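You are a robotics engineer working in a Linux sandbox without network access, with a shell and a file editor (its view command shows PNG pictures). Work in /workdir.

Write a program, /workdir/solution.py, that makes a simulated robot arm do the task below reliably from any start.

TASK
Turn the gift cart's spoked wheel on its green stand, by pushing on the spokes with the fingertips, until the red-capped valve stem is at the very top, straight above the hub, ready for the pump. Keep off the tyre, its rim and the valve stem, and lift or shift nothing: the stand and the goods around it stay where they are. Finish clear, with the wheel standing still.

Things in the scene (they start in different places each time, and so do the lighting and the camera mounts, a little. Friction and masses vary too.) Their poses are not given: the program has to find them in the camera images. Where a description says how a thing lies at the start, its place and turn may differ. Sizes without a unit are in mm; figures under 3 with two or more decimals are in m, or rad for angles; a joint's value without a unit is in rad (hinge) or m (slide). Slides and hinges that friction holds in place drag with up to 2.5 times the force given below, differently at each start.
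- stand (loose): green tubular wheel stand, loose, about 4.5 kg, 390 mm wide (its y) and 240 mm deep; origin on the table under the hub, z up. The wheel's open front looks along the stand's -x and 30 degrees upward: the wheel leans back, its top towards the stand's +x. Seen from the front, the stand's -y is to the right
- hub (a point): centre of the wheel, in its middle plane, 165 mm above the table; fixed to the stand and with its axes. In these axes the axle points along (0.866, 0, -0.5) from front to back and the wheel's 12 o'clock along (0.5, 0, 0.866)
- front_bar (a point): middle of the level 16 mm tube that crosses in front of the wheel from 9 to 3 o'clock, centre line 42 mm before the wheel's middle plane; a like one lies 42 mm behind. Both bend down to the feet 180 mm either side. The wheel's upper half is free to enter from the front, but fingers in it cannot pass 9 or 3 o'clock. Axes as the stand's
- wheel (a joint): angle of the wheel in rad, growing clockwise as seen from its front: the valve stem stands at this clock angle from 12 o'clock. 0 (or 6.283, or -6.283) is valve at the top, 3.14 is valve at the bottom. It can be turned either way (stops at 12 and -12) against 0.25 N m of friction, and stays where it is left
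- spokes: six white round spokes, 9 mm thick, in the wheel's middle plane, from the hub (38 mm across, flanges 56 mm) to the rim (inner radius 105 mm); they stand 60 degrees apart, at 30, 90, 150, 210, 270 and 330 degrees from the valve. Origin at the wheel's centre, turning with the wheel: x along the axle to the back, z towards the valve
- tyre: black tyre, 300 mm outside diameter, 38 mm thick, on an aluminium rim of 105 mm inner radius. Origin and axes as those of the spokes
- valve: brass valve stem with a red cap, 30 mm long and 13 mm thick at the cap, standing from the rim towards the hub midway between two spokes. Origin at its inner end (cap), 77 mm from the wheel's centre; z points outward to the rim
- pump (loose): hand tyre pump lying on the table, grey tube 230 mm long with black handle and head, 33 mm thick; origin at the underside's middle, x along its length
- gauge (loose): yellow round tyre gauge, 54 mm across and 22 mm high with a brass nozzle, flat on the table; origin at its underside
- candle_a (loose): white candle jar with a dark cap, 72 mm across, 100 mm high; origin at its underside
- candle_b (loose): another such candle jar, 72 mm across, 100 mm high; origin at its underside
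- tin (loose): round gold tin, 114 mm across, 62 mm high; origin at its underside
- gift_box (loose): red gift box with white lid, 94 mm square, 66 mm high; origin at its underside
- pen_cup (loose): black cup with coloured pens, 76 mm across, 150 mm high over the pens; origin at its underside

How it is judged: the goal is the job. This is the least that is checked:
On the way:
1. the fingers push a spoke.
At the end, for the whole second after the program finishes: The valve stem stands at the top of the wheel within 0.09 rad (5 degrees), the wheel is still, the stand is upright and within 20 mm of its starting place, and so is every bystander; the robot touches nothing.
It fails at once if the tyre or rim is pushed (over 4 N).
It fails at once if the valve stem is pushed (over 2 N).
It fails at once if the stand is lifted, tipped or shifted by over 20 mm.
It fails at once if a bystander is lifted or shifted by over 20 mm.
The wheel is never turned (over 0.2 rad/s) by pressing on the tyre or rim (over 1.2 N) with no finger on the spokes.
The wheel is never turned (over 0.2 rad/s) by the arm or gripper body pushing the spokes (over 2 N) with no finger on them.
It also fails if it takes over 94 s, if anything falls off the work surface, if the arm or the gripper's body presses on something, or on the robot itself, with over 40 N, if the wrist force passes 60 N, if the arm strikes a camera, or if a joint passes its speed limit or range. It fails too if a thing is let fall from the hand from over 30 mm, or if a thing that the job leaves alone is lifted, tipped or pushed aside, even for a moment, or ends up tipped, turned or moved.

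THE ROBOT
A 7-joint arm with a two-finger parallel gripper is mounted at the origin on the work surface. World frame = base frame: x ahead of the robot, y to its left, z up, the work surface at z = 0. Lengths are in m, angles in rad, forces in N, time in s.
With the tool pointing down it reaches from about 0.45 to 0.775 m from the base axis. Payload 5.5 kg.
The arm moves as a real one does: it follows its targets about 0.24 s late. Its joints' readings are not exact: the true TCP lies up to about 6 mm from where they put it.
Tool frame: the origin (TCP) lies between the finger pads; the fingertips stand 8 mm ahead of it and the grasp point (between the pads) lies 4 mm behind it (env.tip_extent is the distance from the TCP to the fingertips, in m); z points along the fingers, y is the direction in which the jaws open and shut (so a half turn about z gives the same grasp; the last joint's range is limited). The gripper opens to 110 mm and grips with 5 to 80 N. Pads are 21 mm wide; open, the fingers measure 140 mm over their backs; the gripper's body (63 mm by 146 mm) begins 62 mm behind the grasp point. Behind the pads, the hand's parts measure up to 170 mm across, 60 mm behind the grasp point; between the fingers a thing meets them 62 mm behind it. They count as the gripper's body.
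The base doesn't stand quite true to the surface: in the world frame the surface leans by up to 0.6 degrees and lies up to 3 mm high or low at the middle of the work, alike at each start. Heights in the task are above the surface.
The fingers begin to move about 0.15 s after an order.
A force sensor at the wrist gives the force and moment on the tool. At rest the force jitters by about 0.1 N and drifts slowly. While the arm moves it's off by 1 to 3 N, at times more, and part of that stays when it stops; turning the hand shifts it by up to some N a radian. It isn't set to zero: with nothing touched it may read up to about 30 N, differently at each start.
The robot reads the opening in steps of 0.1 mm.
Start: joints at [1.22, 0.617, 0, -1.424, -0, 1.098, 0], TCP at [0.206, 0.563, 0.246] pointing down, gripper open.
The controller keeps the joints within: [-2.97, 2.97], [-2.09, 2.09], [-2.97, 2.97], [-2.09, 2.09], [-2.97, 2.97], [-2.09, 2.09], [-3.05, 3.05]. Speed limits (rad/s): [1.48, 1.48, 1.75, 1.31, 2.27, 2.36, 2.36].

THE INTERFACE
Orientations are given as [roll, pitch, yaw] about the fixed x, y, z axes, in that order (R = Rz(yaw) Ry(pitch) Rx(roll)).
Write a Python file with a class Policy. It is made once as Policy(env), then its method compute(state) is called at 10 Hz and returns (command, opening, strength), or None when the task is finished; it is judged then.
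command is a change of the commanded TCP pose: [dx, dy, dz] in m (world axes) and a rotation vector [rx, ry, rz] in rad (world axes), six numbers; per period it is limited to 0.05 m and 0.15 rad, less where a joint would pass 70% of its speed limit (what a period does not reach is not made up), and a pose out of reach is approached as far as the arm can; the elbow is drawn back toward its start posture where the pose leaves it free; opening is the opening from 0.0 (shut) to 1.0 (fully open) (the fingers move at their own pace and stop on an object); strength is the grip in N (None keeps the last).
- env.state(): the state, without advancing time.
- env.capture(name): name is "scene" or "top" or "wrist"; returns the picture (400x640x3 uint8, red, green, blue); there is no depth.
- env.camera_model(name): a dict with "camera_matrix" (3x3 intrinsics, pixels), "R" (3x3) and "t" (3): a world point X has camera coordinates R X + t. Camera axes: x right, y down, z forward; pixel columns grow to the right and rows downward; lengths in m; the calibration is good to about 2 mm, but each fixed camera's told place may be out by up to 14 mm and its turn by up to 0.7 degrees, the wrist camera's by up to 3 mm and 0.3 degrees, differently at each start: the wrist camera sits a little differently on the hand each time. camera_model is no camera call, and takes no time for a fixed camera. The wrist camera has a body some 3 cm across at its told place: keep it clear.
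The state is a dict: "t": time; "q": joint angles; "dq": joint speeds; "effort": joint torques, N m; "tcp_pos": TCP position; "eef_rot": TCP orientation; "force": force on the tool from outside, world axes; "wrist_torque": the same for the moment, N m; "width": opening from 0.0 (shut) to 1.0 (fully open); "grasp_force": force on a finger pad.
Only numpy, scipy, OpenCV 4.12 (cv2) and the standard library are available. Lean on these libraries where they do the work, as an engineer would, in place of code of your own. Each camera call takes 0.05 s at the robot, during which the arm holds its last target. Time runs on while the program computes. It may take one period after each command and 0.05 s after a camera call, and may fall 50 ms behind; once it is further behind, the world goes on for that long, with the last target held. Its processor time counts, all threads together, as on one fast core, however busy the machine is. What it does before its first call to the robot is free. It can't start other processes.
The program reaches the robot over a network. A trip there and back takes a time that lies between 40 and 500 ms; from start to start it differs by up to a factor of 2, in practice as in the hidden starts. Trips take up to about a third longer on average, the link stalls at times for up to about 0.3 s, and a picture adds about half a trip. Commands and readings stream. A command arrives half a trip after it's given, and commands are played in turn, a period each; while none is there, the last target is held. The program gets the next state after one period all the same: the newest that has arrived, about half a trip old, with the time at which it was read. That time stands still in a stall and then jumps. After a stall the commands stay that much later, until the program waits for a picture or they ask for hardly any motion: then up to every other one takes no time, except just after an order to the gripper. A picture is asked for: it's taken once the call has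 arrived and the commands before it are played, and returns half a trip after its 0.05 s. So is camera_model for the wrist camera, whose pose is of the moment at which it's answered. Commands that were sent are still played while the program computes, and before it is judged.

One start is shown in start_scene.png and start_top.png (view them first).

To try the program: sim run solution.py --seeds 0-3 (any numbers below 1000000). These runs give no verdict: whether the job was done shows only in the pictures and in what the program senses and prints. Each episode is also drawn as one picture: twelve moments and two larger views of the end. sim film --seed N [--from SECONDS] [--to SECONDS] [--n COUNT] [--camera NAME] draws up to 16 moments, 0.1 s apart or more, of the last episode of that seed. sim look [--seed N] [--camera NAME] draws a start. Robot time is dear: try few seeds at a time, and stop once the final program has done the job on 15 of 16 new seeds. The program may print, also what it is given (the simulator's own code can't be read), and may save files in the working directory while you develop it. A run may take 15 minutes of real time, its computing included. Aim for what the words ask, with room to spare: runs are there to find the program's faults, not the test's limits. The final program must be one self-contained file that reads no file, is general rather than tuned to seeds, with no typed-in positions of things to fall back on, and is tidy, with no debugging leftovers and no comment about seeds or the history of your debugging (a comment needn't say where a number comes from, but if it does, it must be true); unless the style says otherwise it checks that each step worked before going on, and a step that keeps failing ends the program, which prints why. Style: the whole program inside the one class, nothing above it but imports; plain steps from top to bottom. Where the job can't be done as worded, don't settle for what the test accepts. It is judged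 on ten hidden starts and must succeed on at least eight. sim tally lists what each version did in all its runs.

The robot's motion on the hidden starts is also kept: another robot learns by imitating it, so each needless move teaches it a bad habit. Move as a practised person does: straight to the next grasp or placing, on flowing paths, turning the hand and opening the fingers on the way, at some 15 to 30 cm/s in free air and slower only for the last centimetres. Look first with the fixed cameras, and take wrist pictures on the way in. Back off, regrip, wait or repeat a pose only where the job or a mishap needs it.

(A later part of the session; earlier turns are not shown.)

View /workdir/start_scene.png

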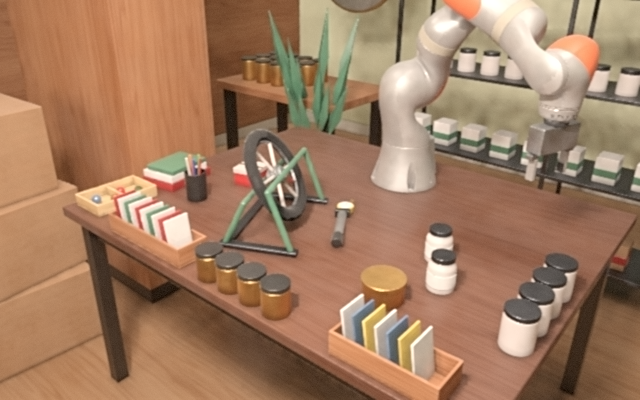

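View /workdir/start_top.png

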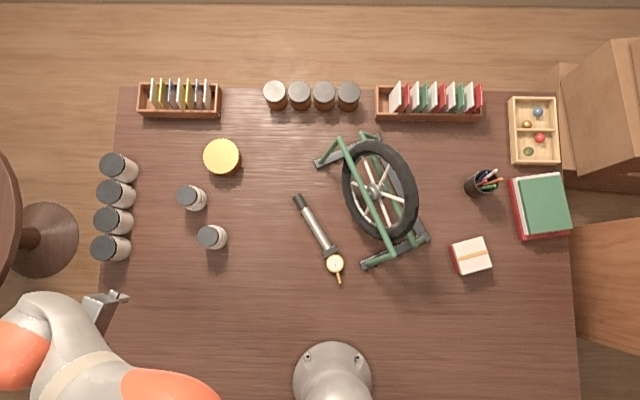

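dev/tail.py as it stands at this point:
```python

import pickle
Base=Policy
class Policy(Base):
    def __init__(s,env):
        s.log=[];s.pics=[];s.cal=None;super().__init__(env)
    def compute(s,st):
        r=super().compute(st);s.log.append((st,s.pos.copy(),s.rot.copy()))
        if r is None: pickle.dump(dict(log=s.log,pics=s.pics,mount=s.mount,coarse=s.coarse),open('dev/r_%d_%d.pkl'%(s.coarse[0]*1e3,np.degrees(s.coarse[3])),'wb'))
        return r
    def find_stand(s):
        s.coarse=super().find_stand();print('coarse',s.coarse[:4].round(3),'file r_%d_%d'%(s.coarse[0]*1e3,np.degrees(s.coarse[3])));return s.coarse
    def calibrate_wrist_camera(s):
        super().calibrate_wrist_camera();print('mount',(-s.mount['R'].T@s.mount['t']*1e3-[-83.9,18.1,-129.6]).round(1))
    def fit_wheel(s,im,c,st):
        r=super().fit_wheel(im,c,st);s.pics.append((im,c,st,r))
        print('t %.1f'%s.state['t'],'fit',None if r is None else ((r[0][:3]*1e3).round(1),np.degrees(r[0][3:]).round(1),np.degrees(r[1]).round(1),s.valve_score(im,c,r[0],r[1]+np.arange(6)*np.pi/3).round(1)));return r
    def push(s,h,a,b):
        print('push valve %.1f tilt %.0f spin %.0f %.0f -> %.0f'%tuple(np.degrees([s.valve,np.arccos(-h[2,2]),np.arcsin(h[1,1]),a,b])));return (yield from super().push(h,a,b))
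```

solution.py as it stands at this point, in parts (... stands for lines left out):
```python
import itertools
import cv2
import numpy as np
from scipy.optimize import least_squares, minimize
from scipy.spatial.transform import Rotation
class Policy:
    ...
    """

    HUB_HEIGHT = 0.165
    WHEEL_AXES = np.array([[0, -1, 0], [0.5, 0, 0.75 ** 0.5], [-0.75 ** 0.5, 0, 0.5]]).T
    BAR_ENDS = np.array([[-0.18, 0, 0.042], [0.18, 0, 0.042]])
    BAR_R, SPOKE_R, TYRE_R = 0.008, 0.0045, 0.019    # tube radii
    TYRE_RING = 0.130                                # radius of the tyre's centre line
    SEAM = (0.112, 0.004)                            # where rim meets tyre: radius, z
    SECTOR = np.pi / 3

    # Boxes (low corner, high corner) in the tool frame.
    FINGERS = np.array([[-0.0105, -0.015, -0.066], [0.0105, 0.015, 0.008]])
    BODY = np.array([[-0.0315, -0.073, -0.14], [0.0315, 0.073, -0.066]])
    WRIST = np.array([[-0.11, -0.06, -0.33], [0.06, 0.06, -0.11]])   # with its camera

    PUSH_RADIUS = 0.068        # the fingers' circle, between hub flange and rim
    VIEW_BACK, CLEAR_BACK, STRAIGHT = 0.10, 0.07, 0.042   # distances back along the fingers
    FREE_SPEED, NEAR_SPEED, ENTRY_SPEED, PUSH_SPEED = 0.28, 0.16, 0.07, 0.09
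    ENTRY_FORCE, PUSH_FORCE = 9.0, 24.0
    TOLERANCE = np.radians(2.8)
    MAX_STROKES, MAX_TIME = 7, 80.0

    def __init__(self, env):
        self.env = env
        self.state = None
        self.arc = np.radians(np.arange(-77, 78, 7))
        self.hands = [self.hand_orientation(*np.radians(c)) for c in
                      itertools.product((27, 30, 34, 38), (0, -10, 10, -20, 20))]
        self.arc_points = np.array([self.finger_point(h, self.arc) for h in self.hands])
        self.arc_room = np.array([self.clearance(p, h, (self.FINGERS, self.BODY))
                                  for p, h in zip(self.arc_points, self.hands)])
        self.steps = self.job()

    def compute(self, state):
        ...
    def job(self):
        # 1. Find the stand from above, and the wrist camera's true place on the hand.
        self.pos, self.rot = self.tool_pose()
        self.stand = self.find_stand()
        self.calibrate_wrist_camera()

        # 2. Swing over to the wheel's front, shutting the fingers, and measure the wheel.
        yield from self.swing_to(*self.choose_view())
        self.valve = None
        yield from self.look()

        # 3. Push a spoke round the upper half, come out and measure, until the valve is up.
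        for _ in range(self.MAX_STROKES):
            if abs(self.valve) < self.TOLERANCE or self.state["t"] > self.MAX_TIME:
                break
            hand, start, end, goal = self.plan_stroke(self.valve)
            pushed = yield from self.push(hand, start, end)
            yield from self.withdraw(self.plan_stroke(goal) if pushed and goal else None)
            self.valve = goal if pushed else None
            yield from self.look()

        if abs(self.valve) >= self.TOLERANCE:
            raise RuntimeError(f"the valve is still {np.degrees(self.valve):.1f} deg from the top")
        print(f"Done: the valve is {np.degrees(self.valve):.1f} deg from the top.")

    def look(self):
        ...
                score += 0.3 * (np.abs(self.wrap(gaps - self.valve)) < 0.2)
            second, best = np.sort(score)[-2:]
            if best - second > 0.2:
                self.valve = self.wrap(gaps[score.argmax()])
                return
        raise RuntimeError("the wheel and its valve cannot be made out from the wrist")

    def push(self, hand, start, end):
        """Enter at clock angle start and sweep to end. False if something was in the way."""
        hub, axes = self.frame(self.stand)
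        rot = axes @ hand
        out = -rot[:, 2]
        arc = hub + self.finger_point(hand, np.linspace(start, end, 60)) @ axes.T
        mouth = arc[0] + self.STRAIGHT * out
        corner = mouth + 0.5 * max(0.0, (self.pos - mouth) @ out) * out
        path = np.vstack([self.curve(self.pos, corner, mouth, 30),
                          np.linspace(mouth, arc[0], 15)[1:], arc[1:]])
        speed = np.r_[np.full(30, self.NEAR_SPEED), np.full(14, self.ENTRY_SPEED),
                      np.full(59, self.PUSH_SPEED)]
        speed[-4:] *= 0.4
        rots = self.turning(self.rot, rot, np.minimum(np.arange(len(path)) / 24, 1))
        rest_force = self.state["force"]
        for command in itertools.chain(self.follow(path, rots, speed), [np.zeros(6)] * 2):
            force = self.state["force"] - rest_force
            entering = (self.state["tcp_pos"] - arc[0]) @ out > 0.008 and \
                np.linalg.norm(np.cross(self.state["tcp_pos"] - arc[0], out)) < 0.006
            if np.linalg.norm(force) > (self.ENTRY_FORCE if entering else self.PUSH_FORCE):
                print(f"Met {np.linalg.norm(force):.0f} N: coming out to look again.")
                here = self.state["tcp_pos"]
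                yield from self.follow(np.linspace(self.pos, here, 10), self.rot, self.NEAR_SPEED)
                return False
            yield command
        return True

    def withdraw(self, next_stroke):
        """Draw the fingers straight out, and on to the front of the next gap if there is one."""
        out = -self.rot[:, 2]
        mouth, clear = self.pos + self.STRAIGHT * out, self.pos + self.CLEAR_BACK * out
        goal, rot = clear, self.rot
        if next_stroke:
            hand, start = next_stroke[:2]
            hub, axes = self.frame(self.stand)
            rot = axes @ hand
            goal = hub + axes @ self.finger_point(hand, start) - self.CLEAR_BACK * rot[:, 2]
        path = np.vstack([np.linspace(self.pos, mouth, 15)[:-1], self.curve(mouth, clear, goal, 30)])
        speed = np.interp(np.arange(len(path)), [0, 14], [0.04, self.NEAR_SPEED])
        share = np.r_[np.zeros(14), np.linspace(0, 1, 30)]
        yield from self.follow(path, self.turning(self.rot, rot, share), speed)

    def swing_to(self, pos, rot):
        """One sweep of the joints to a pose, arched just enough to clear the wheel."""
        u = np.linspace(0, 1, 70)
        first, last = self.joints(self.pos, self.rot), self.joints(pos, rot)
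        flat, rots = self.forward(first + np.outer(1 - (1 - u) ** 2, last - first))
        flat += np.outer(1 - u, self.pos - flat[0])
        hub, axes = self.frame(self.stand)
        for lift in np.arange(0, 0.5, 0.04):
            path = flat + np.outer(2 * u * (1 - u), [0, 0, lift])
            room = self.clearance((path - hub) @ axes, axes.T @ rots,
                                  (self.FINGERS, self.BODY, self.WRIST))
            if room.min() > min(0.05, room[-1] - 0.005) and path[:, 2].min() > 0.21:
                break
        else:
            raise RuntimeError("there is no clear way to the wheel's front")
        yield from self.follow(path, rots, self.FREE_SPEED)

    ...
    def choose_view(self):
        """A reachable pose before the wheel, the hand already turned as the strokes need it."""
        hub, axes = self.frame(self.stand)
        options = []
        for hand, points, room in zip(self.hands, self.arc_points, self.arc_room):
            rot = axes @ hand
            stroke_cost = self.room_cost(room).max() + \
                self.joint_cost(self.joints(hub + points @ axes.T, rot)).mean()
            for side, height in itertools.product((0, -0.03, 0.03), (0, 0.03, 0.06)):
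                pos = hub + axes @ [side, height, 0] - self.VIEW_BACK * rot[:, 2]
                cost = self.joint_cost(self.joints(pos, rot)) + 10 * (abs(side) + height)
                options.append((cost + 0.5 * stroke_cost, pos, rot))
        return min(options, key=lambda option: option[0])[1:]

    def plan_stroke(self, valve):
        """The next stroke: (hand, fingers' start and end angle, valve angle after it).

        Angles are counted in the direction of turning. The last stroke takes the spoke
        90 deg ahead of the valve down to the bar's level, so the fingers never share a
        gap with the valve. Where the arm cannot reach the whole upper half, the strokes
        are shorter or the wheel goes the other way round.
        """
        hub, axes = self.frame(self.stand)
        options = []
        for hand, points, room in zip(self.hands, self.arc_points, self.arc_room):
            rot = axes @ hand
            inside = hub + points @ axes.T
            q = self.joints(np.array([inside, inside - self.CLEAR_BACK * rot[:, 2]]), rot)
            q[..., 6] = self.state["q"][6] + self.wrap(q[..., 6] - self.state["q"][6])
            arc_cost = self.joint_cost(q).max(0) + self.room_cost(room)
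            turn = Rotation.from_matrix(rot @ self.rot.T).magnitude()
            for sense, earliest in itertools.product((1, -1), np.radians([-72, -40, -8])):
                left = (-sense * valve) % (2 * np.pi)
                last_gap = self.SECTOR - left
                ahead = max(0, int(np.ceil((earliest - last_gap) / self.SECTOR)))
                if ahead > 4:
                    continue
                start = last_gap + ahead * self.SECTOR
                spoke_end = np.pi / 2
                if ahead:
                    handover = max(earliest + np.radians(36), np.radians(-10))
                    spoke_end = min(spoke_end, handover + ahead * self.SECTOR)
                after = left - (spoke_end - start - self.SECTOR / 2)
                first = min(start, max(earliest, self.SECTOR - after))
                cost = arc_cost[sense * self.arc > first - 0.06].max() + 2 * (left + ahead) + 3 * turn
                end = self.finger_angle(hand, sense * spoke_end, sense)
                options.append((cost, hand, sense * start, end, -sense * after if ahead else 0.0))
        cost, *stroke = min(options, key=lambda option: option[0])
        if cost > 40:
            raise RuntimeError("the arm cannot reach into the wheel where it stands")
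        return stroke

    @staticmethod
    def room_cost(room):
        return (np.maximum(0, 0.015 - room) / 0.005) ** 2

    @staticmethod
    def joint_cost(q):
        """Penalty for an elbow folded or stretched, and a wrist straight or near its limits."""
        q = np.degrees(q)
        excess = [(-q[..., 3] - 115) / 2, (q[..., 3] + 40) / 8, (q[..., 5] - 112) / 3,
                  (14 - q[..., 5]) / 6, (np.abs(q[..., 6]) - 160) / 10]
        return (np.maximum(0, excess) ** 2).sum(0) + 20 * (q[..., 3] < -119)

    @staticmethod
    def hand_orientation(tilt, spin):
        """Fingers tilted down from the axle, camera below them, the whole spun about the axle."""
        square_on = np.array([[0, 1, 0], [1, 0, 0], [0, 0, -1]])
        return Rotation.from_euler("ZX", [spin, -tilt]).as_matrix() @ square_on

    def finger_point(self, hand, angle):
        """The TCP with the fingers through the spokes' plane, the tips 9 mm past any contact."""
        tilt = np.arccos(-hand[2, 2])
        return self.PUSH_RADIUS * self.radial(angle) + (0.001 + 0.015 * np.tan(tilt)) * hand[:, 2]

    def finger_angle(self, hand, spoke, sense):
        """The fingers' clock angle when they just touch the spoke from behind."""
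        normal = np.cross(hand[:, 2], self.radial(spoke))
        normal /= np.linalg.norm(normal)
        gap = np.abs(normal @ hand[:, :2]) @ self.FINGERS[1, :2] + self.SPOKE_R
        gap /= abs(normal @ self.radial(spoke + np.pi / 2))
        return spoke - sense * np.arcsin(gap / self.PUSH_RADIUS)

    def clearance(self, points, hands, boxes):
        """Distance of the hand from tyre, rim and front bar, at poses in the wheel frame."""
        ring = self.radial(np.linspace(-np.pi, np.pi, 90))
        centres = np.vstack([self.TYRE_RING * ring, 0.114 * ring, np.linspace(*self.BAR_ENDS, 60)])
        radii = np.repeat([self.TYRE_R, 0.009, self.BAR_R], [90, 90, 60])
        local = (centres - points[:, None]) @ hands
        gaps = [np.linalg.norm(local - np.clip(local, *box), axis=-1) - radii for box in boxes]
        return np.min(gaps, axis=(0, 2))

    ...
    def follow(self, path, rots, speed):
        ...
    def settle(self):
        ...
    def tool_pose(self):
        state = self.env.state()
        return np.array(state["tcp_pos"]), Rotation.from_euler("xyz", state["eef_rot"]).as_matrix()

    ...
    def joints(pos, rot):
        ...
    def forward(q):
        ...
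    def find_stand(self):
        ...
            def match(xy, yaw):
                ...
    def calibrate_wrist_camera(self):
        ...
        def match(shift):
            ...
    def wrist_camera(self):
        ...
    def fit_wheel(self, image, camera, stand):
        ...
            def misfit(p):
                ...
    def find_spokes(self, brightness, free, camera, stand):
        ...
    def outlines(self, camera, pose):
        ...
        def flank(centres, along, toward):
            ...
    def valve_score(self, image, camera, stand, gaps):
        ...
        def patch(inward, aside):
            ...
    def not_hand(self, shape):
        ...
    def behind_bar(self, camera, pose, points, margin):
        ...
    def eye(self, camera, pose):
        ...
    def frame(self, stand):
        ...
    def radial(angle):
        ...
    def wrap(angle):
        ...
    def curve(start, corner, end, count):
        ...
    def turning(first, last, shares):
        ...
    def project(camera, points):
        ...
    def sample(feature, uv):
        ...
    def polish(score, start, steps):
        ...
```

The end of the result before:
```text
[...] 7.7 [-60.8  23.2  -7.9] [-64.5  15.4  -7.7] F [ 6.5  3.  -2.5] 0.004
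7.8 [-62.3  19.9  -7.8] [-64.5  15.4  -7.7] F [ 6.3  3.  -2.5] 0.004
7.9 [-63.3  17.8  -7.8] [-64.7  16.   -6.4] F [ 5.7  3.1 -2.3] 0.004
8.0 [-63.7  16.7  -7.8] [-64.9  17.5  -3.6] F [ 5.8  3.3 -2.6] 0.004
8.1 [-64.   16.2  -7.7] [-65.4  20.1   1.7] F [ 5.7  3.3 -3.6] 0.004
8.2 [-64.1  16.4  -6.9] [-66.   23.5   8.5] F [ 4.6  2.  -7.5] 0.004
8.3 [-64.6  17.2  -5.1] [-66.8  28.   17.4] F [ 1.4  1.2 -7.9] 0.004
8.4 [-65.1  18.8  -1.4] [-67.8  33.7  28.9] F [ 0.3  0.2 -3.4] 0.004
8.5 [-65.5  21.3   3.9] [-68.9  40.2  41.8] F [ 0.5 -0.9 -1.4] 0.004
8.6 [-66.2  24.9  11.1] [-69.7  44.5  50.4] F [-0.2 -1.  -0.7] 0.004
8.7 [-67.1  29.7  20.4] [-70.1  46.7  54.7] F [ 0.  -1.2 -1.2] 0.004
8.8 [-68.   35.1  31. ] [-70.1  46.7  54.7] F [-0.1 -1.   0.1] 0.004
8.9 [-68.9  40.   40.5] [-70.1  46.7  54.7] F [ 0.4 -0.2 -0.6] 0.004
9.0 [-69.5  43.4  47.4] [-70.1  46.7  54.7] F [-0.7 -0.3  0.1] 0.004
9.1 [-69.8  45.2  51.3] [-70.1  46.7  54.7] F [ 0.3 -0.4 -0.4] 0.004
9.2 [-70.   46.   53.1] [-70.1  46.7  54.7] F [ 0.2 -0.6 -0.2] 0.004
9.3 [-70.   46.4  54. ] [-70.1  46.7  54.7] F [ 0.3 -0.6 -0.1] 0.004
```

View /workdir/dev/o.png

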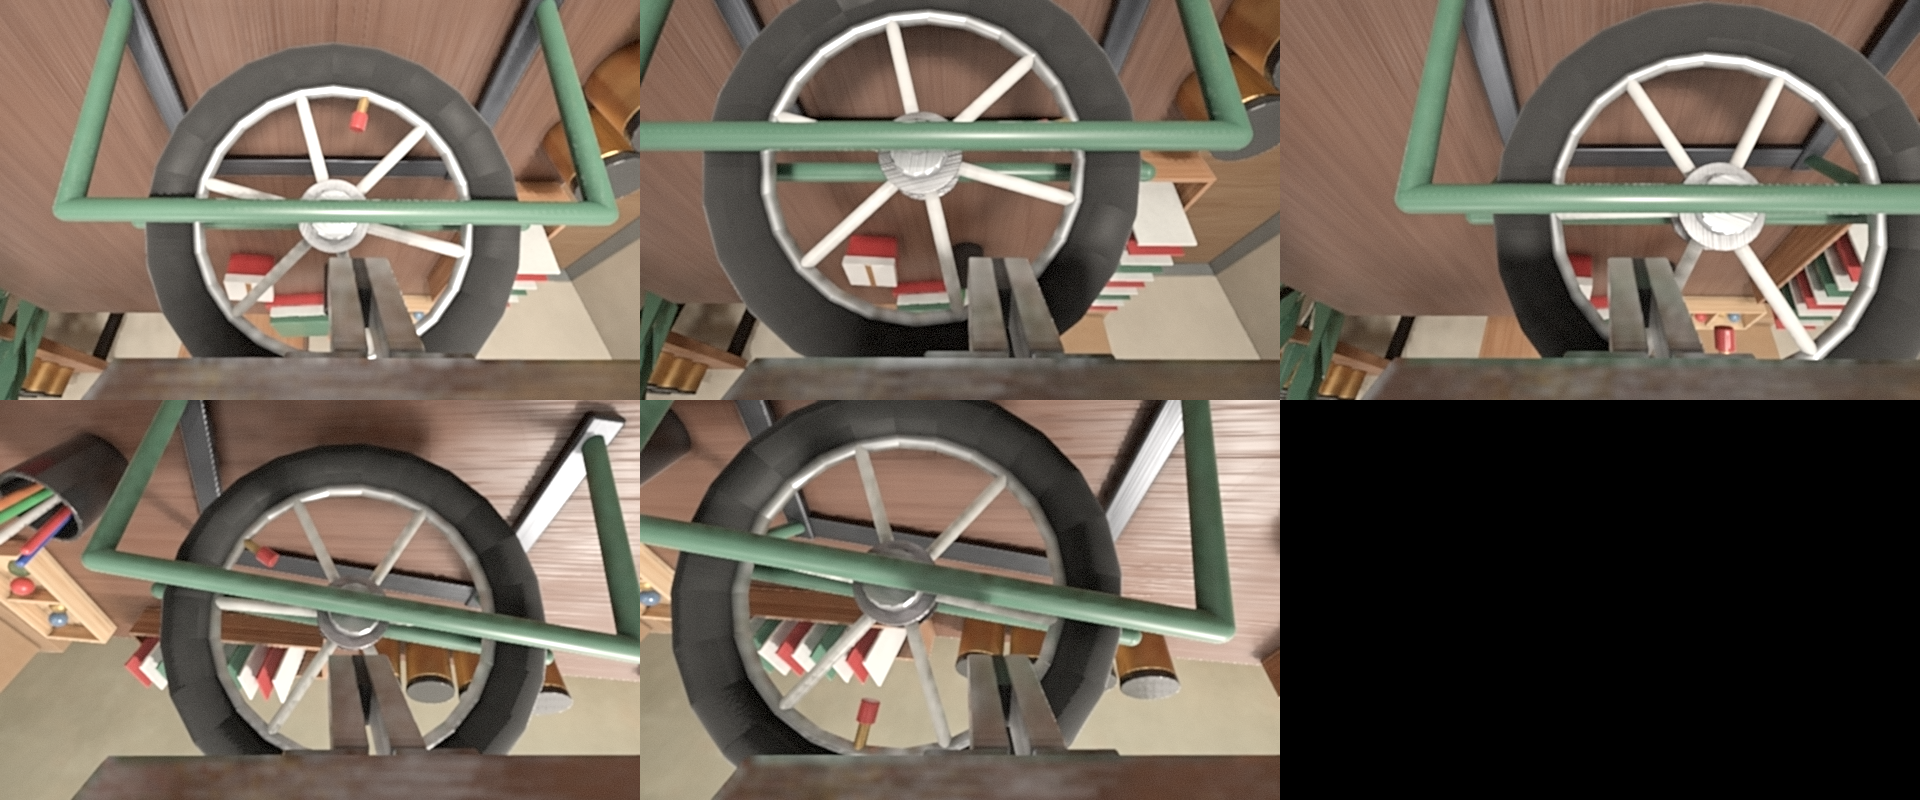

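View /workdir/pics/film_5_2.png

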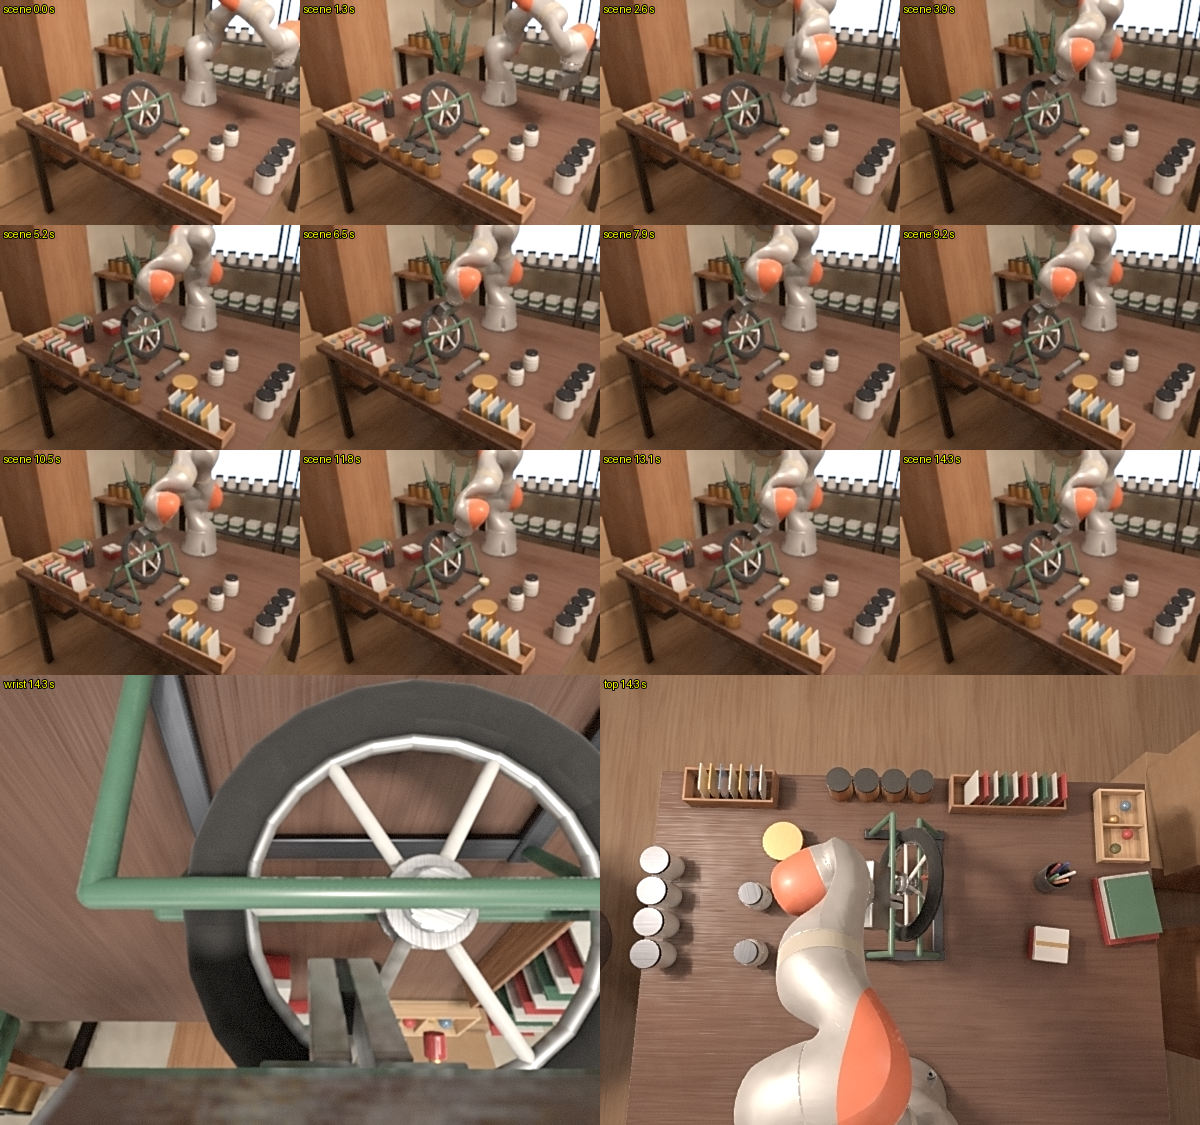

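```bash
cd /workdir; sim film --seed 2 --camera top --from 0 --to 14.3 --n 4; sim film --seed 2 --camera wrist --from 9.4 --to 12.4 --n 16; ls -t pics | head -3
```

```text
picture: /workdir/pics/part_0_2.png
picture: /workdir/pics/part_1_2.png
part_1_2.png
part_0_2.png
film_5_3.png
```

View /workdir/pics/part_0_2.png

View /workdir/pics/part_1_2.png

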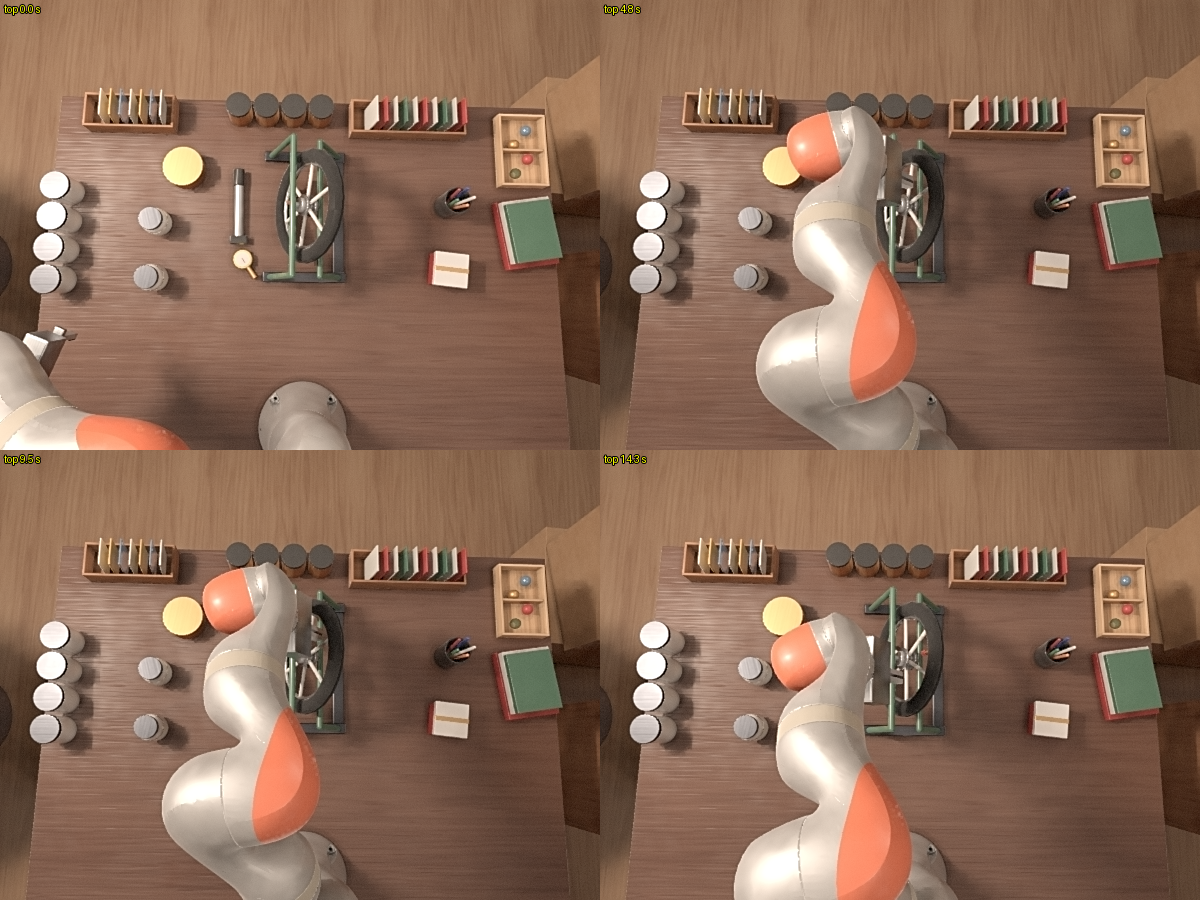

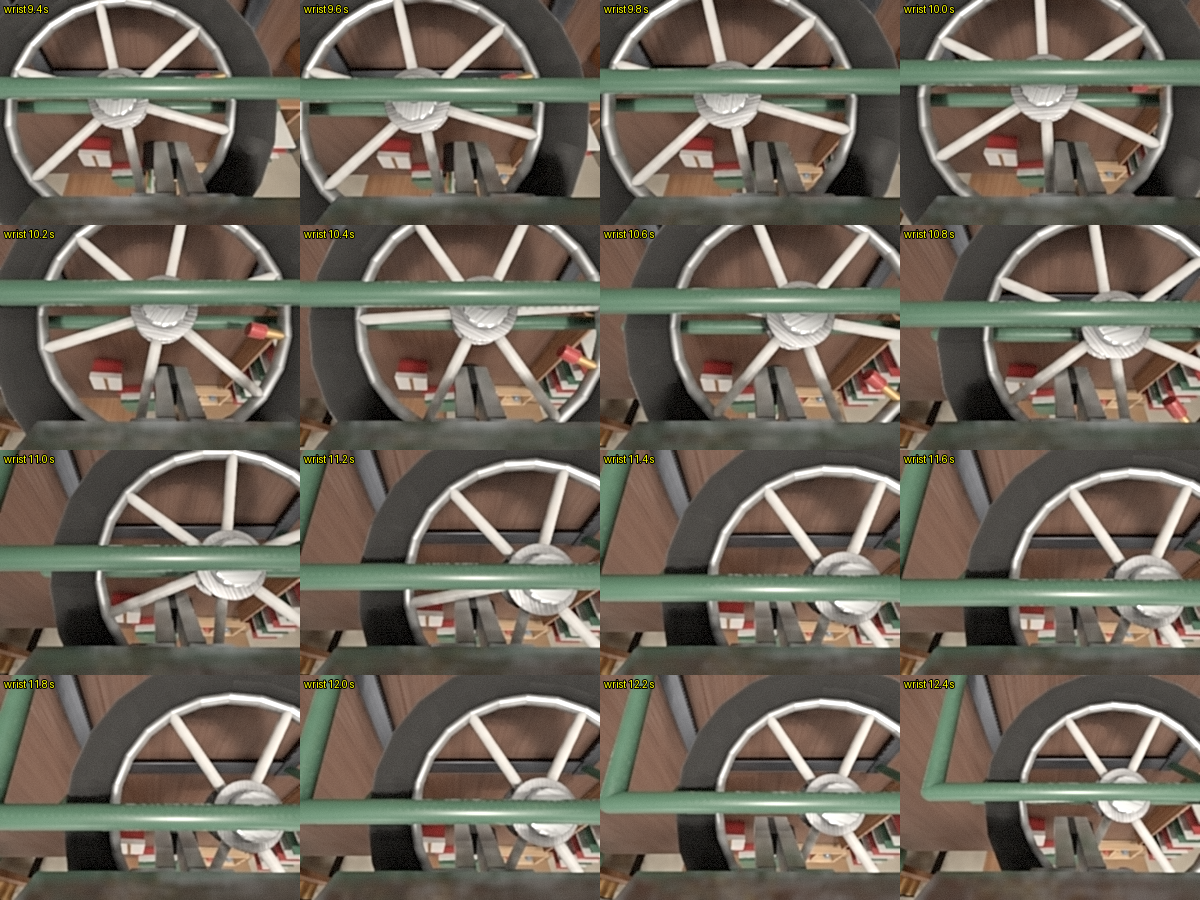

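```bash
cd /workdir; for t in 5.4 6.2 7.0 9.6 10.4 11.2 12.0; do sim film --seed 2 --camera top --from $t --to $(python3 -c "print($t+.6)") --n 4; done > dev/l.txt; python3 - <<'E'
import cv2,numpy as np
fs=[l.split()[-1] for l in open('dev/l.txt')];ref=None
for t,f in zip((5.4,6.2,7.0,9.6,10.4,11.2,12.0),fs):
    I=cv2.imread(f,0)
    for k in range(4):
        im=I[k//2*450:k//2*450+450,k%2*600:k%2*600+600].astype(np.float32)
        if ref is None: ref=im[262:296,325:355].copy()
        r=cv2.matchTemplate(cv2.resize(im[252:306,315:365],None,fx=8,fy=8,interpolation=2),cv2.resize(ref,None,fx=8,fy=8,interpolation=2),cv2.TM_CCOEFF_NORMED);_,s,_,a=cv2.minMaxLoc(r)
        print(round(t+.2*k,1),((np.array(a)-80)/8*2.8).round(1),round(s,2))
E
```

```text
5.4 [0. 0.] 1.0
5.6 [0. 0.] 0.99
5.8 [0. 0.] 0.97
6.0 [0. 0.] 0.97
6.2 [0.  0.7] 0.93
6.4 [0.  2.1] 0.92
6.6 [0.  2.1] 0.92
6.8 [0.  2.1] 0.92
7.0 [0.  2.4] 0.93
7.2 [0.  2.8] 0.93
7.4 [0.  2.8] 0.93
7.6 [0.  2.8] 0.93
9.6 [0.  2.4] 0.94
9.8 [0.  2.8] 0.94
10.0 [0.  2.8] 0.94
10.2 [0.  2.8] 0.94
10.4 [0.  2.8] 0.94
10.6 [0.  5.6] 0.92
10.8 [-0.7  8.8] 0.93
11.0 [-0.7  8.8] 0.93
11.2 [-0.7  8.8] 0.93
11.4 [-0.7  8.8] 0.93
11.6 [-0.7  8.8] 0.93
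11.8 [-0.7  8.4] 0.92
12.0 [-0.7  8.4] 0.92
12.2 [-0.7  8.4] 0.92
12.4 [-0.7  8.4] 0.92
12.6 [-0.7  8.4] 0.92
```

```bash
cd /workdir; python3 - <<'E'
import re
s=open('solution.py').read()
def rep(a,b):
    global s
    assert s.count(a)==1,a
    s=s.replace(a,b)
def between(a,b,new):
    global s
    i=s.index(a);j=s.index(b,i);s=s[:i]+new+s[j:]
rep('''    PUSH_RADIUS = 0.068        # the fingers' circle, between hub flange and rim
''','''    ENTRY_RADIUS = 0.073       # the fingers enter here, midway between two spokes
    LEVER = 0.065              # where their lower edge bears on the spoke
    RIM_ROOM = 0.008           # their least distance from the rim
    GIVE = np.radians(1.2)     # added to a stroke for what lag and soft contact take from it
''')
rep("    SEAM = (0.112, 0.004)  ","    RIM_RING, RIM_R = 0.111, 0.007\n    SEAM = (0.112, 0.004)  ")
between("        self.arc = np.radians","        self.steps =",'''        self.spoke_angles = np.radians(np.arange(-46, 91, 8))
        self.styles = []   # (hand, sense of turning, TCP points, penalty) at those spoke angles
        for tilt, spin, sense in itertools.product((27, 30, 34, 38), (0, -10, 10, -20, 20), (1, -1)):
            hand = self.hand_orientation(*np.radians([tilt, spin]))
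            angles = sense * self.spoke_angles
            points = np.array([self.entry_point(hand, sense, angles), self.push_point(hand, sense, angles)])
            room = np.min([self.clearance(p, hand, [self.BODY]) for p in points], axis=0)
            penalty = (np.maximum(0, 0.015 - room) / 0.005) ** 2
            # Spun a little with the wheel, the fingers bear further out as they pass the top.
            self.styles.append((hand, sense, points, penalty + 0.1 * max(0, 10 + sense * spin)))
''')
rep('''            hand, start, end, goal = self.plan_stroke(self.valve)
            pushed = yield from self.push(hand, start, end)
            yield from self.withdraw(self.plan_stroke(goal) if pushed and goal else None)
''','''            hand, points, goal = self.plan_stroke(self.valve)
            pushed = yield from self.push(hand, points)
            release = self.RELEASE * (points[-2] - points[-1]) / np.linalg.norm(points[-2] - points[-1])
            yield from self.withdraw(release, self.plan_stroke(goal) if pushed and goal else None)
''')
rep("    RIM_ROOM =","    RELEASE = 0.003            # eased off the spoke before they come out\n    RIM_ROOM =")
rep('''    def push(self, hand, start, end):
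        """Enter at clock angle start and sweep to end. False if something was in the way."""''','''    def push(self, hand, points):
        """Enter at the first point and sweep along the rest. False if something was in the way."""''')
rep("        arc = hub + self.finger_point(hand, np.linspace(start, end, 60)) @ axes.T","        arc = hub + points @ axes.T")
rep('''                      np.full(59, self.PUSH_SPEED)]
        speed[-4:] *= 0.4
''','''                      np.full(len(arc) - 1, self.PUSH_SPEED)]
        speed[np.linalg.norm(path - path[-1], axis=1) < 0.006] *= 0.4
''')
between("    def withdraw(","    def swing_to",'''    def withdraw(self, release, next_stroke):
        """Ease off the spoke and draw straight out, on to the next gap's front if there is one."""
        hub, axes = self.frame(self.stand)
        out = -self.rot[:, 2]
        loose = self.pos + axes @ release
        mouth, clear = loose + self.STRAIGHT * out, loose + self.CLEAR_BACK * out
        goal, rot = clear, self.rot
        if next_stroke:
            hand, points, _ = next_stroke
            rot = axes @ hand
            goal = hub + axes @ points[0] - self.CLEAR_BACK * rot[:, 2]
        path = np.vstack([self.curve(self.pos, loose, mouth, 15)[:-1], self.curve(mouth, clear, goal, 30)])
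        speed = np.interp(np.arange(len(path)), [0, 12], [0.02, self.NEAR_SPEED])
        share = np.r_[np.zeros(14), np.linspace(0, 1, 30)]
        yield from self.follow(path, self.turning(self.rot, rot, share), speed)

''')
between("        for hand, points, room in zip(self.hands, self.arc_points, self.arc_room):\n            rot = axes @ hand\n            stroke_cost","            for side, height",'''        for (hand, _, points, penalty), (_, _, mirrored, other) in zip(self.styles[::2], self.styles[1::2]):
            rot = axes @ hand
            reach = self.joint_cost(self.joints(hub + np.array([points, mirrored]) @ axes.T, rot))
            stroke_cost = reach.mean() + (penalty.max() + other.max()) / 2
''')
between("    def plan_stroke","    @staticmethod\n    def joint_cost",'''    def plan_stroke(self, valve):
        """The next stroke: (hand, TCP points in the wheel frame, valve angle after it).

        Angles are counted in the sense of turning. The last stroke takes the spoke 90 deg
        ahead of the valve down to the bar's level, so the fingers never share a gap with
        the valve. Where the arm cannot reach the whole upper half, the strokes begin
        later or the wheel goes the other way round.
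        """
        hub, axes = self.frame(self.stand)
        options = []
        for hand, sense, points, penalty in self.styles:
            rot = axes @ hand
            inside = hub + points @ axes.T
            q = self.joints(np.vstack([inside, inside - self.CLEAR_BACK * rot[:, 2]]), rot)
            q[..., 6] = self.state["q"][6] + self.wrap(q[..., 6] - self.state["q"][6])
            costs = self.joint_cost(q).max(0) + penalty
            turn = Rotation.from_matrix(rot @ self.rot.T).magnitude()
            left = (-sense * valve) % (2 * np.pi)
            for earliest in np.radians([-44, -12, 22]):
                ahead = max(0, int(np.ceil((earliest + left - np.pi / 2) / self.SECTOR)))
                if ahead > 4:
                    continue
                start = np.pi / 2 - left + ahead * self.SECTOR
                handover = max(earliest + np.radians(6), np.radians(-10))
                end = min(np.pi / 2, handover + ahead * self.SECTOR) if ahead else np.pi / 2
                first = min(start, handover) if ahead else start
                cost = costs[self.spoke_angles > first - 0.1].max() + 2 * (left + ahead) + 3 * turn
                options.append((cost, hand, sense, start, end, left - (end - start) if ahead else 0.0))
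        cost, hand, sense, start, end, left = min(options, key=lambda option: option[0])
        if cost > 45:
            raise RuntimeError("the arm cannot reach into the wheel where it stands")
        angles = np.linspace(start - np.radians(4), end + self.GIVE, 60)
        points = np.vstack([self.entry_point(hand, sense, sense * start),
                            self.push_point(hand, sense, sense * angles)])
        return hand, points, -sense * left

''')
between("    def finger_point","    def clearance",'''    @staticmethod
    def depth(hand):
        """From the spokes' plane to the TCP, such that the tips are 9 mm past any contact."""
        return (0.001 + 0.015 * np.tan(np.arccos(-hand[2, 2]))) * hand[:, 2]

    def entry_point(self, hand, sense, spoke):
        """The TCP in the middle of the gap behind a spoke."""
        return self.ENTRY_RADIUS * self.radial(spoke - sense * self.SECTOR / 2) + self.depth(hand)

    def push_point(self, hand, sense, spokes):
        """The TCP with the fingers against a spoke, for each of its clock angles.

        The stand slides easily, so the push is kept light: as far out as the rim allows,
        and past the top without rubbing along the spoke.
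        """
        outward, onward = self.radial(spokes), sense * self.radial(spokes + np.pi / 2)
        edges = (self.FINGERS[1, :2] * [[-1, sense], [1, sense], [1, -sense], [-1, -sense]]) @ hand[:, :2].T
        edges -= np.outer(edges[:, 2] / hand[2, 2], hand[:, 2])   # where they cross the plane
        out, on = outward @ edges.T, onward @ edges.T
        behind = on.max(1) + self.SPOKE_R * np.hypot(1, onward @ hand[:, 2] / hand[2, 2])
        limit = self.RIM_RING - (self.RIM_R + self.RIM_ROOM) / -hand[2, 2]
        within_rim = (np.sqrt(limit ** 2 - (on - behind[:, None]) ** 2) - out).min(1)
        along = np.minimum(within_rim, self.LEVER - out[:, 0])
        return along[:, None] * outward - behind[:, None] * onward + self.depth(hand)

''')
rep("0.114 * ring","self.RIM_RING * ring");rep("[self.TYRE_R, 0.009, self.BAR_R]","[self.TYRE_R, self.RIM_R, self.BAR_R]")
rep('''        state = self.env.state()
        return np.array(state["tcp_pos"]), Rotation.from_euler("xyz", state["eef_rot"]).as_matrix()''','''        self.state = self.env.state()
        return self.state["tcp_pos"].copy(), Rotation.from_euler("xyz", self.state["eef_rot"]).as_matrix()''')
open('solution.py','w').write(s)

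s=open('dev/tail.py').read()
i=s.index('    def push');s=s[:i]+'''    def push(s,h,p):
        print('push valve %.1f tilt %.0f spin %.0f %.0f -> %.0f'%tuple(np.degrees([s.valve,np.arccos(-h[2,2]),np.arcsin(h[1,1]),np.arctan2(*p[0,:2]),np.arctan2(*p[-1,:2])])));return (yield from super().push(h,p))
'''
open('dev/tail.py','w').write(s)
s=open('dev/dry.py').read()
s=s.replace("def push(s,h,a,b):","def push(s,h,p):\n        a,b=np.arctan2(*p[0,:2]),np.arctan2(*p[-1,:2])").replace("super().push(h,a,b)","super().push(h,p)")
s=s.replace(";n=P.n0",";n=P.n0;a=np.linspace(0,6.3,60);fl=np.vstack([P.radial(a)*.028+[0,0,z] for z in(-.012,0,.012)]);l=(fl-((p-hub)@ax)[:,None])@(ax.T@R);cl.append(np.linalg.norm(l-np.clip(l,*P.FINGERS),axis=-1).min(1)*1e3)")
open('dev/dry.py','w').write(s)
E
OMP_NUM_THREADS=1 python3 dev/dry.py 1 | awk 'NR<42 || NR%4==0'
```

```text
5 0.581 0 v -176 t 3.1 11.6 q4 -115.0 -82.0 q6 11.0 63.0 q7 169.0 cl [59.  8.  9. 38.  8.] zmax 0.3 [(30, 20, 67, -32), (30, 20, 43, -73)] 
29 0.587 -2 v 132 t 3.5 8.3 q4 -114.0 -82.0 q6 9.0 63.0 q7 174.0 cl [45.  8. 14. 38.  7.] zmax 0.28 [(30, 10, 76, -75)] 
3 0.638 -4 v -160 t 3.5 11.2 q4 -113.0 -82.0 q6 9.0 63.0 q7 162.0 cl [45.  8. 15. 44.  7.] zmax 0.26 [(27, 10, -41, 32), (27, 10, -41, 73)] 
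7 0.669 4 v -122 t 3.9 8.5 q4 -108.0 -82.0 q6 13.0 63.0 q7 170.0 cl [42.  8. 14. 44.  7.] zmax 0.25 [(27, -10, -65, 74)] 
37 0.608 5 v 119 t 3.8 8.1 q4 -113.0 -82.0 q6 12.0 63.0 q7 163.0 cl [43.  8. 14. 38.  7.] zmax 0.27 [(30, -10, 62, -73)] 
0 0.643 9 v -178 t 3.9 12.0 q4 -109.0 -82.0 q6 14.0 63.0 q7 155.0 cl [29.  8. 14. 44.  7.] zmax 0.27 [(27, -10, -61, 32), (27, -10, -42, 74)] 
19 0.596 11 v 111 t 3.7 7.8 q4 -114.0 -82.0 q6 10.0 63.0 q7 158.0 cl [37.  8. 14. 38.  7.] zmax 0.29 [(30, 0, 53, -76)] 
12 0.559 -11 v -149 t 3.2 10.6 q4 -116.0 -82.0 q6 17.0 63.0 q7 152.0 cl [55.  8.  9. 29.  7.] zmax 0.28 [(34, 10, -30, 32), (34, 10, -42, 74)] 
55 0.676 -12 v -141 t 3.3 10.8 q4 -107.0 -82.0 q6 12.0 63.0 q7 153.0 cl [47.  8. 18. 44.  7.] zmax 0.27 [(27, 0, -22, 31), (27, 0, -42, 76)] 
64 0.594 -12 v -168 t 3.1 11.5 q4 -115.0 -82.0 q6 14.0 63.0 q7 150.0 cl [45.  8. 14. 38.  7.] zmax 0.27 [(30, 10, 76, -32), (30, 10, 43, -75)] 
14 0.555 -19 v 140 t 3.0 10.3 q4 -115.0 -82.0 q6 22.0 63.0 q7 135.0 cl [56.  8. 14. 38.  7.] zmax 0.28 [(30, 10, 21, -36), (30, 10, 38, -75)] 
13 0.681 -20 v 154 t 3.0 10.6 q4 -103.0 -82.0 q6 24.0 63.0 q7 136.0 cl [44.  8. 14. 44.  7.] zmax 0.27 [(27, 10, 35, -32), (27, 10, 42, -74)] 
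50 0.63 21 v -104 t 3.6 7.7 q4 -110.0 -82.0 q6 23.0 63.0 q7 127.0 cl [43.  8. 14. 44.  7.] zmax 0.31 [(27, -10, -46, 74)] 
74 0.554 -23 v -136 t 3.6 10.8 q4 -116.0 -82.0 q6 23.0 63.0 q7 134.0 cl [63.  8.  9. 29.  7.] zmax 0.28 [(34, 10, -16, 32), (34, 10, -42, 74)] 
1 0.599 -32 v -166 t 3.4 11.4 q4 -116.0 -82.0 q6 14.0 63.0 q7 113.0 cl [47.  8. 14. 38.  7.] zmax 0.27 [(30, -10, -49, 32), (30, -10, -43, 75)] 
6 0.589 32 v 164 t 3.6 11.4 q4 -114.0 -82.0 q6 21.0 63.0 q7 113.0 cl [42.  8. 14. 38.  7.] zmax 0.33 [(30, 0, 46, -32), (30, 0, 42, -76)] 
77 0.523 33 v -132 t 3.6 11.0 q4 -117.0 -82.0 q6 30.0 64.0 q7 113.0 cl [50.  8. 14. 38.  7.] zmax 0.35 [(30, -10, -13, 36), (30, -10, -38, 75)] 
8 0.591 37 v 173 t 3.3 11.5 q4 -113.0 -82.0 q6 30.0 63.0 q7 107.0 cl [38.  8. 14. 44.  7.] zmax 0.33 [(27, -10, -69, 32), (27, -10, -42, 74)] 
76 0.609 -39 v -161 t 3.2 11.1 q4 -115.0 -82.0 q6 20.0 63.0 q7 91.0 cl [54.  8. 14. 44.  7.] zmax 0.27 [(27, -10, -43, 32), (27, -10, -42, 74)] 
59 0.536 39 v -166 t 3.5 11.5 q4 -115.0 -82.0 q6 33.0 64.0 q7 107.0 cl [51.  8. 14. 38.  7.] zmax 0.35 [(30, -10, -48, 32), (30, -10, -43, 75)] 
18 0.541 -39 v -112 t 3.0 7.2 q4 -117.0 -82.0 q6 31.0 63.0 q7 105.0 cl [44.  8. 14. 38.  7.] zmax 0.25 [(30, 10, -54, 73)] 
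53 0.57 -40 v 132 t 2.8 7.5 q4 -114.0 -82.0 q6 31.0 63.0 q7 108.0 cl [52.  8. 14. 38.  7.] zmax 0.25 [(30, 10, 75, -75)] 
39 0.597 -42 v -151 t 3.2 10.9 q4 -115.0 -82.0 q6 21.0 63.0 q7 95.0 cl [52.  8. 14. 38.  7.] zmax 0.27 [(30, -10, -33, 32), (30, -10, -43, 75)] 
11 0.615 43 v 164 t 3.3 11.2 q4 -114.0 -82.0 q6 23.0 63.0 q7 93.0 cl [48.  8. 14. 44.  7.] zmax 0.34 [(27, 10, 46, -32), (27, 10, 42, -74)] 
78 0.519 -44 v 117 t 3.5 7.9 q4 -116.0 -82.0 q6 40.0 63.0 q7 107.0 cl [47.  8.  9. 38.  8.] zmax 0.25 [(30, 20, 61, -73)] 
28 0.509 50 v 160 t 3.3 11.9 q4 -117.0 -82.0 q6 42.0 68.0 q7 103.0 cl [42.  8.  9. 38.  7.] zmax 0.35 [(30, -10, -21, 75), (30, -20, -63, 73)] 
44 0.56 -52 v -152 t 2.6 10.3 q4 -114.0 -82.0 q6 33.0 63.0 q7 90.0 cl [47.  8. 14. 38.  7.] zmax 0.27 [(30, 0, -34, 32), (30, 0, -42, 76)] 
35 0.511 -53 v -157 t 2.9 11.4 q4 -116.0 -82.0 q6 43.0 63.0 q7 101.0 cl [49.  8.  9. 38.  7.] zmax 0.26 [(30, 10, 24, -75), (30, 20, 63, -73)] 
48 0.578 -54 v -114 t 3.4 7.8 q4 -115.0 -82.0 q6 29.0 63.0 q7 79.0 cl [46.  8. 14. 38.  7.] zmax 0.25 [(30, -10, -57, 75)] 
72 0.458 56 v -145 t 3.5 11.0 q4 -117.0 -82.0 q6 49.0 77.0 q7 101.0 cl [43.  8.  9. 31.  8.] zmax 0.37 [(34, -20, -28, 36), (34, -20, -40, 74)] 
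34 0.602 61 v 147 t 3.2 10.7 q4 -109.0 -81.0 q6 36.0 71.0 q7 80.0 cl [44.  8. 14. 44.  7.] zmax 0.36 [(27, 10, 28, -32), (27, 10, 42, -74)] 
27 0.547 67 v 104 t 3.6 7.8 q4 -115.0 -82.0 q6 37.0 73.0 q7 71.0 cl [51.  8. 14. 38.  7.] zmax 0.36 [(30, 10, 46, -75)] 
60 0.625 -68 v 162 t 3.7 11.6 q4 -92.0 -70.0 q6 56.0 69.0 q7 89.0 cl [51.  8. 14. 44.  7.] zmax 0.27 [(27, 10, 44, -32), (27, 10, 42, -74)] 
16 0.566 68 v 110 t 3.7 7.9 q4 -112.0 -82.0 q6 41.0 74.0 q7 73.0 cl [46.  8. 14. 44.  7.] zmax 0.36 [(27, 10, 52, -74)] 
79 0.538 69 v 108 t 3.5 7.8 q4 -112.0 -82.0 q6 45.0 74.0 q7 71.0 cl [50.  8. 18. 44.  7.] zmax 0.36 [(27, 0, 50, -76)] 
43 0.507 -72 v 117 t 3.4 7.9 q4 -114.0 -82.0 q6 52.0 65.0 q7 78.0 cl [44.  8. 14. 44.  7.] zmax 0.25 [(27, 10, 59, -74)] 
49 0.603 -74 v -155 t 2.8 10.5 q4 -104.0 -82.0 q6 46.0 64.0 q7 68.0 cl [45.  8. 14. 44.  7.] zmax 0.27 [(27, -10, -36, 32), (27, -10, -42, 74)] 
61 0.501 -75 v 175 t 3.2 11.3 q4 -113.0 -82.0 q6 52.0 66.0 q7 80.0 cl [54.  8. 14. 38.  7.] zmax 0.27 [(30, 10, 58, -32), (30, 10, 43, -75)] 
69 0.59 -76 v 150 t 2.9 10.5 q4 -95.0 -73.0 q6 59.0 72.0 q7 83.0 cl [46.  8. 14. 44.  7.] zmax 0.27 [(27, 10, 32, -32), (27, 10, 42, -74)] 
65 0.568 76 v -99 t 3.6 7.6 q4 -99.0 -77.0 q6 59.0 76.0 q7 80.0 cl [43.  8. 14. 44.  7.] zmax 0.36 [(27, -10, -41, 74)] 
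54 0.457 76 v 134 t 3.3 7.8 q4 -114.0 -82.0 q6 56.0 83.0 q7 88.0 cl [43.  8. 10. 38.  7.] zmax 0.36 [(30, -20, 77, -71)] 
31 0.578 81 v 100 t 3.6 7.7 q4 -104.0 -77.0 q6 50.0 81.0 q7 64.0 cl [49.  8. 14. 44.  7.] zmax 0.36 [(27, 10, 42, -74)] 
70 0.498 -89 v -142 t 3.0 10.5 q4 -114.0 -82.0 q6 52.0 70.0 q7 53.0 cl [48.  8. 14. 44.  7.] zmax 0.27 [(27, -10, -23, 32), (27, -10, -42, 74)] 
62 0.583 98 v 113 t 3.1 7.4 q4 -96.0 -66.0 q6 61.0 90.0 q7 55.0 cl [48.  8. 14. 44.  7.] zmax 0.36 [(27, 10, 56, -74)] 
33 0.589 101 v 159 t 3.3 11.1 q4 -93.0 -64.0 q6 63.0 91.0 q7 56.0 cl [47.  8. 14. 44.  7.] zmax 0.36 [(27, 10, 40, -32), (27, 10, 42, -74)] 
40 0.52 117 v 105 t 3.3 7.5 q4 -98.0 -66.0 q6 63.0 96.0 q7 43.0 cl [48.  8. 14. 44.  7.] zmax 0.36 [(27, 10, 47, -74)] 
57 0.565 129 v -100 t 3.6 7.8 q4 -81.0 -48.0 q6 63.0 104.0 q7 51.0 cl [47.  8. 14. 44.  7.] zmax 0.34 [(27, -10, -42, 74)] 
56 0.561 -137 v 143 t 3.2 10.7 q4 -81.0 -47.0 q6 63.0 103.0 q7 45.0 cl [47.  8. 14. 44.  7.] zmax 0.27 [(27, 10, 25, -32), (27, 10, 42, -74)] 
4 0.538 149 v 115 t 3.7 8.0 q4 -81.0 -57.0 q6 63.0 104.0 q7 24.0 cl [42.  8. 14. 44.  7.] zmax 0.32 [(27, 10, 57, -74)] 
26 0.536 -162 v -164 t 3.4 11.3 q4 -81.0 -47.0 q6 63.0 107.0 q7 15.0 cl [51.  8. 14. 44.  7.] zmax 0.27 [(27, -10, -46, 32), (27, -10, -42, 74)]
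```

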